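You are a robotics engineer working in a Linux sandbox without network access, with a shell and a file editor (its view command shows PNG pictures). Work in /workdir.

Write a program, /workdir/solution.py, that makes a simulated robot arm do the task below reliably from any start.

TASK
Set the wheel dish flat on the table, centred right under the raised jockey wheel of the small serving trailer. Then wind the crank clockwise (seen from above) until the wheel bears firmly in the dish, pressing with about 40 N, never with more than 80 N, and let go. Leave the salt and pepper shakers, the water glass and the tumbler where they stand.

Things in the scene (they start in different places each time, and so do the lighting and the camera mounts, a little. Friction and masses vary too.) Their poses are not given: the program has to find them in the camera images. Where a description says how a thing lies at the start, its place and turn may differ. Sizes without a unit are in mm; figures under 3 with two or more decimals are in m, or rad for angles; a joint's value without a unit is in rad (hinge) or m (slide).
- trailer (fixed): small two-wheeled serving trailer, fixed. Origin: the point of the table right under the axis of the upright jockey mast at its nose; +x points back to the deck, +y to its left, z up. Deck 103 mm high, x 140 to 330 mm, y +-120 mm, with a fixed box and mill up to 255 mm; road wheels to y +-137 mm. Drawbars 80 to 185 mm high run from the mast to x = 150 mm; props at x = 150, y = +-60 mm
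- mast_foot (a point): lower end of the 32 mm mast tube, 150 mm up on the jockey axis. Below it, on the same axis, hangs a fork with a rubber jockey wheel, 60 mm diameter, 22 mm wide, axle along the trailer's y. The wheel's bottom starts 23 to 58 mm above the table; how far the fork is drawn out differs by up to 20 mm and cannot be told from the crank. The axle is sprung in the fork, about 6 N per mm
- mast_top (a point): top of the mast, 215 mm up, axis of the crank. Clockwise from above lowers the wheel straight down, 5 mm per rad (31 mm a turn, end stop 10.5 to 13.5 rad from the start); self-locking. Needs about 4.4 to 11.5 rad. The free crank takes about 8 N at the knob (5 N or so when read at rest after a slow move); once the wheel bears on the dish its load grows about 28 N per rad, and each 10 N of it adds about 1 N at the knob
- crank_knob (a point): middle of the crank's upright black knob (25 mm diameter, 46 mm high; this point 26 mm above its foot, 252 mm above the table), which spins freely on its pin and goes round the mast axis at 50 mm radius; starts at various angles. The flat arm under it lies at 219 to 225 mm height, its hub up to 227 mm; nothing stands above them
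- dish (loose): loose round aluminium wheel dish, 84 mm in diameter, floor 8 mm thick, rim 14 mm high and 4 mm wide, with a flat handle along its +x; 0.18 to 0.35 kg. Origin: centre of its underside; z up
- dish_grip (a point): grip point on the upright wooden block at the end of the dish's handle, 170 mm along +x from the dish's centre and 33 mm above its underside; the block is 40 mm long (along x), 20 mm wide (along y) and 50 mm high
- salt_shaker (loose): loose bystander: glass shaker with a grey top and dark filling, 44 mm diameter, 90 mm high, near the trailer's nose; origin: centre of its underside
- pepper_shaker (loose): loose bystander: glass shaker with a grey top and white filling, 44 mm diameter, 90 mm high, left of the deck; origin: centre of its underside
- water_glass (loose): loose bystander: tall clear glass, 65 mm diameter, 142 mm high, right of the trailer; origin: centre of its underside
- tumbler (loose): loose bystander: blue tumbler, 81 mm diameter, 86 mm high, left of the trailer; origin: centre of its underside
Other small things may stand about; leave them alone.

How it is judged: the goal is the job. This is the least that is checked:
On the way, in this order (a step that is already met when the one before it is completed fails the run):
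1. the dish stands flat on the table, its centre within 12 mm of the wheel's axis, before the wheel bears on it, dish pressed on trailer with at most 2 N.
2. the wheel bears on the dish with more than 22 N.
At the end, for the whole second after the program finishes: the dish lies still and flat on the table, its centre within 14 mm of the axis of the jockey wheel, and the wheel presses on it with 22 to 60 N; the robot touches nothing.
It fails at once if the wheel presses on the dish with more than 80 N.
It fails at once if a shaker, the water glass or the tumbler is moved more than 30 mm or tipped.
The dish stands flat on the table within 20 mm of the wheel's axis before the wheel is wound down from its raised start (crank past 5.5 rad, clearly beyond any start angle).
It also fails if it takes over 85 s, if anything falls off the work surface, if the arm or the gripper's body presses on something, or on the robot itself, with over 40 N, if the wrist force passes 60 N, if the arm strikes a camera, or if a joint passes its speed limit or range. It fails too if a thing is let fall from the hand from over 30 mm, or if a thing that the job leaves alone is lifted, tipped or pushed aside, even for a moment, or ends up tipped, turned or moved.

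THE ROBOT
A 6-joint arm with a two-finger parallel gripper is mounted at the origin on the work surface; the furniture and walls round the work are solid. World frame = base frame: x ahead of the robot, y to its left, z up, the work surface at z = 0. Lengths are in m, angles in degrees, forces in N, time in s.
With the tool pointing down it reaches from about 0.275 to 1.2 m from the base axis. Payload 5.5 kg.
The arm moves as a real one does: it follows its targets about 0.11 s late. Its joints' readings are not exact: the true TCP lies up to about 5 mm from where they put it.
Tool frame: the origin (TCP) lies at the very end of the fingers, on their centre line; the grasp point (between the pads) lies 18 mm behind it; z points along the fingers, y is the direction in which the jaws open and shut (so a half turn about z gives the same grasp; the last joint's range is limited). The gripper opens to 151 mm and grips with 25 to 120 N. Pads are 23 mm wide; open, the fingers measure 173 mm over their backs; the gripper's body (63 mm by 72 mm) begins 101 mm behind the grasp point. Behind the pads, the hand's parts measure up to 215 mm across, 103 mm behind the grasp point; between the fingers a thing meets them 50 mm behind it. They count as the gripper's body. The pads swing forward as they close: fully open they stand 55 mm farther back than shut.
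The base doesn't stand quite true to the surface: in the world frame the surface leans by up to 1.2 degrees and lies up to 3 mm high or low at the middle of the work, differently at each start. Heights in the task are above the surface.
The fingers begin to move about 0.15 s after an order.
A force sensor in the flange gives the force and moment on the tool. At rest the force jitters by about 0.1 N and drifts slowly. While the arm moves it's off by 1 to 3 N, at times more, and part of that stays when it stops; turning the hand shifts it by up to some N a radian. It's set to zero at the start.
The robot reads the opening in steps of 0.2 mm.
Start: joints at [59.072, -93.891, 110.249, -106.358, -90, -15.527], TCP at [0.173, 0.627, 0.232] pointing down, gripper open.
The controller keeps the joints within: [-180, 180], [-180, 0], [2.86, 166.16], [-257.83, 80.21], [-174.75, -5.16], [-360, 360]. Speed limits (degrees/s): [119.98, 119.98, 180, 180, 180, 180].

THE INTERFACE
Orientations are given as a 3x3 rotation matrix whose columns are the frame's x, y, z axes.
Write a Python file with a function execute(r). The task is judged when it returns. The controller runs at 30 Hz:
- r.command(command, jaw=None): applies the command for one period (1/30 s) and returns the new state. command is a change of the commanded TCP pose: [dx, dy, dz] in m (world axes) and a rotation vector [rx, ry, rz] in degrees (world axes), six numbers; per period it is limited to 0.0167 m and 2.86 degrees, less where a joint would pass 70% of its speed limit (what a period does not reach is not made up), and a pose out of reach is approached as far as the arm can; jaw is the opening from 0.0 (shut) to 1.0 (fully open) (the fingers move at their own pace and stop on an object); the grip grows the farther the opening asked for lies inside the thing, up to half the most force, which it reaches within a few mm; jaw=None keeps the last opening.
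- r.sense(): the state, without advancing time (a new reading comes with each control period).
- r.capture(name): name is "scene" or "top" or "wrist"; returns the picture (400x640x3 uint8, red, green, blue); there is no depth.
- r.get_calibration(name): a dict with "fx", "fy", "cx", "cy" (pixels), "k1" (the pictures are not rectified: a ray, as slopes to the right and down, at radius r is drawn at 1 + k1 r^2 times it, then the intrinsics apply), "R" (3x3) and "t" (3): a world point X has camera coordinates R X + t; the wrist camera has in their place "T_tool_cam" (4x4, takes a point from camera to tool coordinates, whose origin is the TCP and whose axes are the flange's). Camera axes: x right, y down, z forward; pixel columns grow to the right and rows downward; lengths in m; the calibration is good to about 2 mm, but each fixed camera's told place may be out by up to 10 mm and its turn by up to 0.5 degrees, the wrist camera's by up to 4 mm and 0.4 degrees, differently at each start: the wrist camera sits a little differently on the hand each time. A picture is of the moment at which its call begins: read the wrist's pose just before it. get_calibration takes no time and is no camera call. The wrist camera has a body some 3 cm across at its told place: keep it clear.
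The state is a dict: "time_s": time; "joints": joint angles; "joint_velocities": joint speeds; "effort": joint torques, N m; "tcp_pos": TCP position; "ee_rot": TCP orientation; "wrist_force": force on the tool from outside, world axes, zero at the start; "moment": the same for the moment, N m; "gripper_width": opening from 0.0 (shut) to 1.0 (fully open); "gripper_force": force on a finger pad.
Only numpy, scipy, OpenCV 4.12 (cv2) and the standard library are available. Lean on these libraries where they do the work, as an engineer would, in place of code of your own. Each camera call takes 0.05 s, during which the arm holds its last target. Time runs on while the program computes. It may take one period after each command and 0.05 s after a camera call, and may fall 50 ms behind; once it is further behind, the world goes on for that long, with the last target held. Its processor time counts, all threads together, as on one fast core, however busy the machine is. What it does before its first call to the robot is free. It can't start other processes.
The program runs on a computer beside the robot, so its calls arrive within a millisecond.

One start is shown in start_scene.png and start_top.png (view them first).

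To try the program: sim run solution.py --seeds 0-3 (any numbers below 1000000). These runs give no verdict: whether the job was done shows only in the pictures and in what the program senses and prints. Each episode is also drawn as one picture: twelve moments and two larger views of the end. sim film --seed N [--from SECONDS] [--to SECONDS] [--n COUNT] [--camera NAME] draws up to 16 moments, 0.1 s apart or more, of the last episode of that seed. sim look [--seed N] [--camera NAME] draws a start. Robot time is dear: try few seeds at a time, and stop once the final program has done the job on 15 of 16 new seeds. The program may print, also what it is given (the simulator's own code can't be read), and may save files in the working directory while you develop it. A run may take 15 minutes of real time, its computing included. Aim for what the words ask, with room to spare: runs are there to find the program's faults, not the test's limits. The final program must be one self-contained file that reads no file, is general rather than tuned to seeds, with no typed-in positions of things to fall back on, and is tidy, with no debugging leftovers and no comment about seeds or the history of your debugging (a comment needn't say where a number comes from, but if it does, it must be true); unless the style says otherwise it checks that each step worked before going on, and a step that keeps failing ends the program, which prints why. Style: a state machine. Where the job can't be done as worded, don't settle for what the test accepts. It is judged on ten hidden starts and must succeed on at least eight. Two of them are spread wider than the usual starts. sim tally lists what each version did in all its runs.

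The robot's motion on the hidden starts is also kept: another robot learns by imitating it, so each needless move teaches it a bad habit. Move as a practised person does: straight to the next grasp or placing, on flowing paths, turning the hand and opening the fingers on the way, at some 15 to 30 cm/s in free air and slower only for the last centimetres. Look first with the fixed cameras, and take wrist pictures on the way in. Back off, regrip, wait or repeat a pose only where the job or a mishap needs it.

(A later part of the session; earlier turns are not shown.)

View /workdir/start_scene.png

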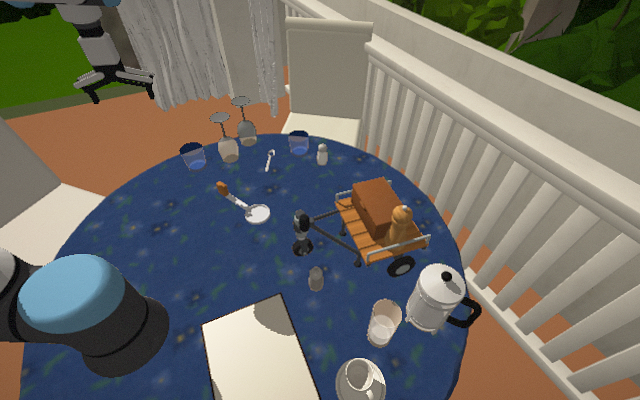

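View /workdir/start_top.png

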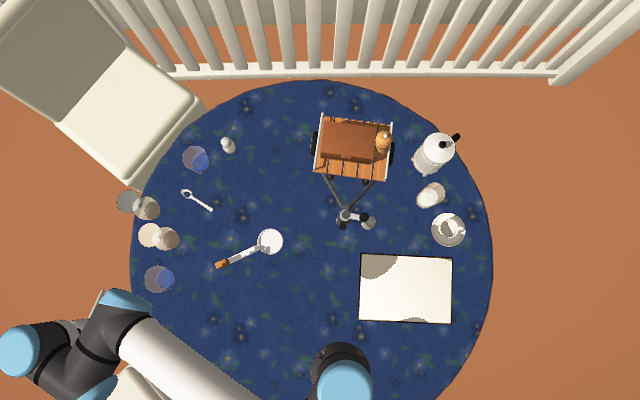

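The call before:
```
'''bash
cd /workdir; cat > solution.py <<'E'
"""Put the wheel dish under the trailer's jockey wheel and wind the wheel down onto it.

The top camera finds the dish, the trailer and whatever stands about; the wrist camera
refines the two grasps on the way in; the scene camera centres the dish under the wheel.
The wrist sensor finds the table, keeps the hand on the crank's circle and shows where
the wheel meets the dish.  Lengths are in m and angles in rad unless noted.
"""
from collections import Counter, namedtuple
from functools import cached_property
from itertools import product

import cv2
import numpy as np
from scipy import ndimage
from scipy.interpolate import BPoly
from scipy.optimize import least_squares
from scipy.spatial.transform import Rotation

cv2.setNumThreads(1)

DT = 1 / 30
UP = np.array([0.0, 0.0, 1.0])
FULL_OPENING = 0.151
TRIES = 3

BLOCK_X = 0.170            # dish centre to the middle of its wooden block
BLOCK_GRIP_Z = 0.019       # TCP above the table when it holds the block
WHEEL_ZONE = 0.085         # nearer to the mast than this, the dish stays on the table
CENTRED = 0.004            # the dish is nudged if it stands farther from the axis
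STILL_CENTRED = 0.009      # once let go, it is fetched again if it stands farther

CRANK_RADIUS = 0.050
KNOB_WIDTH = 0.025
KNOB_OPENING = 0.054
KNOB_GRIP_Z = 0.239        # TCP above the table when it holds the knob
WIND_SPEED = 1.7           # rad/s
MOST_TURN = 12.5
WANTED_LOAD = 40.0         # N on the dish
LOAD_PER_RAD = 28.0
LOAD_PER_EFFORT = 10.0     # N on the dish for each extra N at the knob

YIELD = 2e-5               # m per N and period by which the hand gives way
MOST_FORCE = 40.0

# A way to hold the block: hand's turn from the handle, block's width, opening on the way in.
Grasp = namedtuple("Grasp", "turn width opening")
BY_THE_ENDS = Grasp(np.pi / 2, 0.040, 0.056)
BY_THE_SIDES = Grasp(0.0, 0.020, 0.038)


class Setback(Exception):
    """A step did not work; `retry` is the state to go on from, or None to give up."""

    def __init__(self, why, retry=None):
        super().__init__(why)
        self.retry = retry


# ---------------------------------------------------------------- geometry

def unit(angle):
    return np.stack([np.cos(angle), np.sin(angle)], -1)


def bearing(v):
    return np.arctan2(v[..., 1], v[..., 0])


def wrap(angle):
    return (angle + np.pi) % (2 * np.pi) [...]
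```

View /workdir/z.png

View /workdir/z2.png

```text
   scene [-0.0048  0.0038  0.0011  0.0155 -0.0076  0.0186] 0.0324
0 B [ 18. -13.] route 18 29 turn 0 2 [0.26 0.13 0.07]
   scene [ 0.0171 -0.0069 -0.0132  0.0106  0.0072 -0.0029] 0.0472
1 B [100.  79.] route 76 39 turn 0 2 [0.22 0.13 0.06]
   scene [-0.0142  0.0064 -0.0037  0.014   0.0017 -0.0786] 0.0417
2 B [14. 44.] route 14 25 turn 0 2 [0.22 0.13 0.07]
   scene [-0.0038  0.004  -0.      0.0277  0.0051  0.0282] 0.0451
3 B [ 90. 126.] route 51 23 turn 0 2 [0.22 0.13 0.07]
   scene [ 0.007   0.0046 -0.0018  0.0092 -0.0074 -0.0114] 0.0326
4 B [ 84. 102.] route 50 76 turn 10 2 [0.22 0.12 0.05]
   scene [ 0.0085  0.0024 -0.0099  0.0284 -0.0021 -0.0096] 0.0379
5 B [40. 78.] route 38 35 turn 0 2 [0.15 0.09 0.04]
   scene [ 0.0044  0.013  -0.0008  0.0042  0.0032  0.0248] 0.0432
6 B [27. -5.] route 27 30 turn 10 2 [0.14 0.09 0.04]
   scene [-0.0082  0.004  -0.0001 -0.0045 -0.0037  0.0234] 0.0363
7 B [122. 106.] route 71 57 turn 0 2 [0.15 0.09 0.04]
   scene [ 0.0103  0.0048 -0.0037  0.0159  0.0033 -0.071 ] 0.0433
8 B [107.  76.] route 55 37 turn 0 2 [0.15 0.09 0.04]
   scene [-0.0116  0.0079 -0.0043  0.0077  0.0071  0.0254] 0.0471
9 B [91. 98.] route 85 80 turn 0 2 [0.24 0.09 0.05]
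   scene [ 0.0088  0.0075 -0.0031  0.0005 -0.0084  0.0086] 0.0316
10 B [98. 67.] route 86 55 turn 0 2 [0.15 0.08 0.04]
   scene [ 0.0049 -0.0023 -0.0051  0.0074 -0.0094  0.0555] 0.0306
11 B [66. 71.] route 35 26 turn 0 2 [0.15 0.09 0.05]
12 A [-5. 36.] route 24 35 turn 0 2 [0.15 0.11 0.04]
13 B [18. 47.] route 18 60 turn 0 2 [0.1  0.09 0.05]
14 B [53. 76.] route 53 58 turn 0 2 [0.1  0.09 0.04]
15 B [124. 106.] route 86 27 turn 0 2 [0.1  0.08 0.04]
16 B [116.  91.] route 57 38 turn 0 2 [0.12 0.12 0.05]
17 B [147. 116.] route 77 32 turn 0 2 [0.1  0.08 0.04]
18 B [109.  87.] route 85 32 turn 0 2 [0.09 0.09 0.05]
19 B [34.  3.] route 34 43 turn 0 2 [0.09 0.09 0.04]
20 B [62. 86.] route 62 65 turn 0 2 [0.1  0.08 0.04]
21 B [ 22. -10.] route 21 30 turn 20 2 [0.1  0.08 0.04]
22 B [43. 83.] route 43 47 turn 0 2 [0.1  0.09 0.04]
23 B [22. 27.] route 22 56 turn 10 2 [0.09 0.08 0.04]
24 B [110.  91.] route 49 41 turn 0 2 [0.1  0.09 0.04]
25 B [111. 141.] route 83 36 turn 0 2 [0.09 0.08 0.04]
26 B [84. 53.] route 40 38 turn 0 2 [0.15 0.08 0.04]
27 B [100.  72.] route 84 72 turn 0 2 [0.09 0.08 0.04]
28 B [66. 35.] route 64 26 turn 0 2 [0.09 0.08 0.04]
29 B [66. 86.] route 54 27 turn 0 2 [0.09 0.08 0.04]
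30 B [134. 112.] route 66 30 turn 0 2 [0.09 0.08 0.04]
31 B [85. 83.] route 59 78 turn 0 2 [0.09 0.08 0.04]
32 B [99. 68.] route 72 7 turn 0 2 [0.09 0.08 0.04]
33 B [70. 88.] route 70 84 turn 0 2 [0.09 0.08 0.04]
34 B [147. 123.] route 86 17 turn 0 2 [0.09 0.08 0.04]
35 A [-11.  23.] route 23 12 turn 0 2 [0.09 0.08 0.04]
36 B [136. 114.] route 73 90 turn 0 2 [0.09 0.08 0.04]
37 B [53. 92.] route 26 19 turn 0 2 [0.09 0.08 0.04]
38 B [ 7. -4.] route 7 31 turn 0 2 [0.09 0.08 0.04]
39 A [ 4. 27.] route 22 45 turn 0 2 [0.09 0.08 0.04]
40 B [44. 13.] route 30 41 turn 0 2 [0.09 0.08 0.04]
41 FAIL there is no room for the hand at the dish's block
41 B [ -4. -12.] route -4 27 turn 0 2 [0.09 0.08 0.  ]
42 B [ 82. 111.] route 82 85 turn 0 2 [0.09 0.08 0.04]
43 A [12. 19.] route 16 9 turn 0 2 [0.09 0.08 0.04]
44 A [-20.  19.] route 19 24 turn 30 2 [0.09 0.08 0.04]
45 B [32. 29.] route 32 25 turn -10 2 [0.09 0.08 0.04]
46 B [82. 52.] route 75 59 turn 0 3 [0.09 0.08 0.04]
47 B [75. 44.] route 75 22 turn 0 2 [0.09 0.08 0.04]
48 B [114.  83.] route 54 75 turn 10 2 [0.09 0.08 0.04]
49 B [51. 21.] route 51 31 turn 0 2 [0.09 0.08 0.04]
50 B [ 84. 101.] route 31 6 turn 0 2 [0.09 0.08 0.04]
51 B [104.  73.] route 87 37 turn 0 2 [0.09 0.08 0.04]
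52 B [37. 34.] route 37 47 turn 0 2 [0.09 0.08 0.04]
53 B [103.  95.] route 52 27 turn 0 2 [0.09 0.08 0.04]
54 B [25. 16.] route 8 -2 turn 50 2 [0.09 0.08 0.04]
55 B [66. 86.] route 66 60 turn 0 2 [0.09 0.08 0.04]
56 B [31.  3.] route 25 42 turn 0 2 [0.09 0.08 0.04]
57 B [113. 134.] route 80 17 turn 0 2 [0.09 0.08 0.04]
58 B [35. 39.] route 32 19 turn 0 2 [0.09 0.08 0.04]
59 B [17. 44.] route 17 26 turn 0 2 [0.09 0.08 0.04]
60 B [118.  89.] route 74 18 turn 0 2 [0.09 0.08 0.04]
61 B [27. 29.] route 27 22 turn 0 2 [0.09 0.08 0.04]
62 B [68. 37.] route 68 73 turn 0 2 [0.09 0.08 0.04]
63 B [139. 109.] route 67 91 turn 0 2 [0.09 0.08 0.04]
64 B [63. 85.] route 56 21 turn 0 2 [0.09 0.08 0.04]
65 B [45. 83.] route 45 39 turn 0 2 [0.14 0.08 0.04]
66 B [43. 29.] route 43 12 turn 0 2 [0.09 0.08 0.04]
67 B [126.  95.] route 62 56 turn 0 2 [0.09 0.08 0.04]
68 B [147. 116.] route 24 35 turn 10 2 [0.09 0.08 0.04]
69 B [100.  88.] route 72 74 turn 0 2 [0.09 0.08 0.04]
70 B [49. 20.] route 36 48 turn 10 2 [0.09 0.08 0.04]
71 B [115.  86.] route 37 56 turn 0 2 [0.09 0.08 0.04]
72 B [42. 54.] route 35 45 turn 0 2 [0.09 0.08 0.04]
73 B [ 95. 103.] route 22 22 turn 0 2 [0.09 0.08 0.04]
74 B [42. 11.] route 42 33 turn 0 2 [0.09 0.08 0.04]
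75 B [74. 79.] route 69 27 turn 0 2 [0.09 0.08 0.04]
76 B [63. 70.] route 63 95 turn 0 2 [0.09 0.08 0.04]
77 B [43. 76.] route 34 28 turn 20 2 [0.09 0.08 0.04]
78 FAIL there is no free way for the dish to the wheel
78 B [149. 118.] route 149 110 turn 0 2 [0.09 0.08 0.04]
79 B [56. 42.] route 39 70 turn 0 2 [0.09 0.08 0.04]
```

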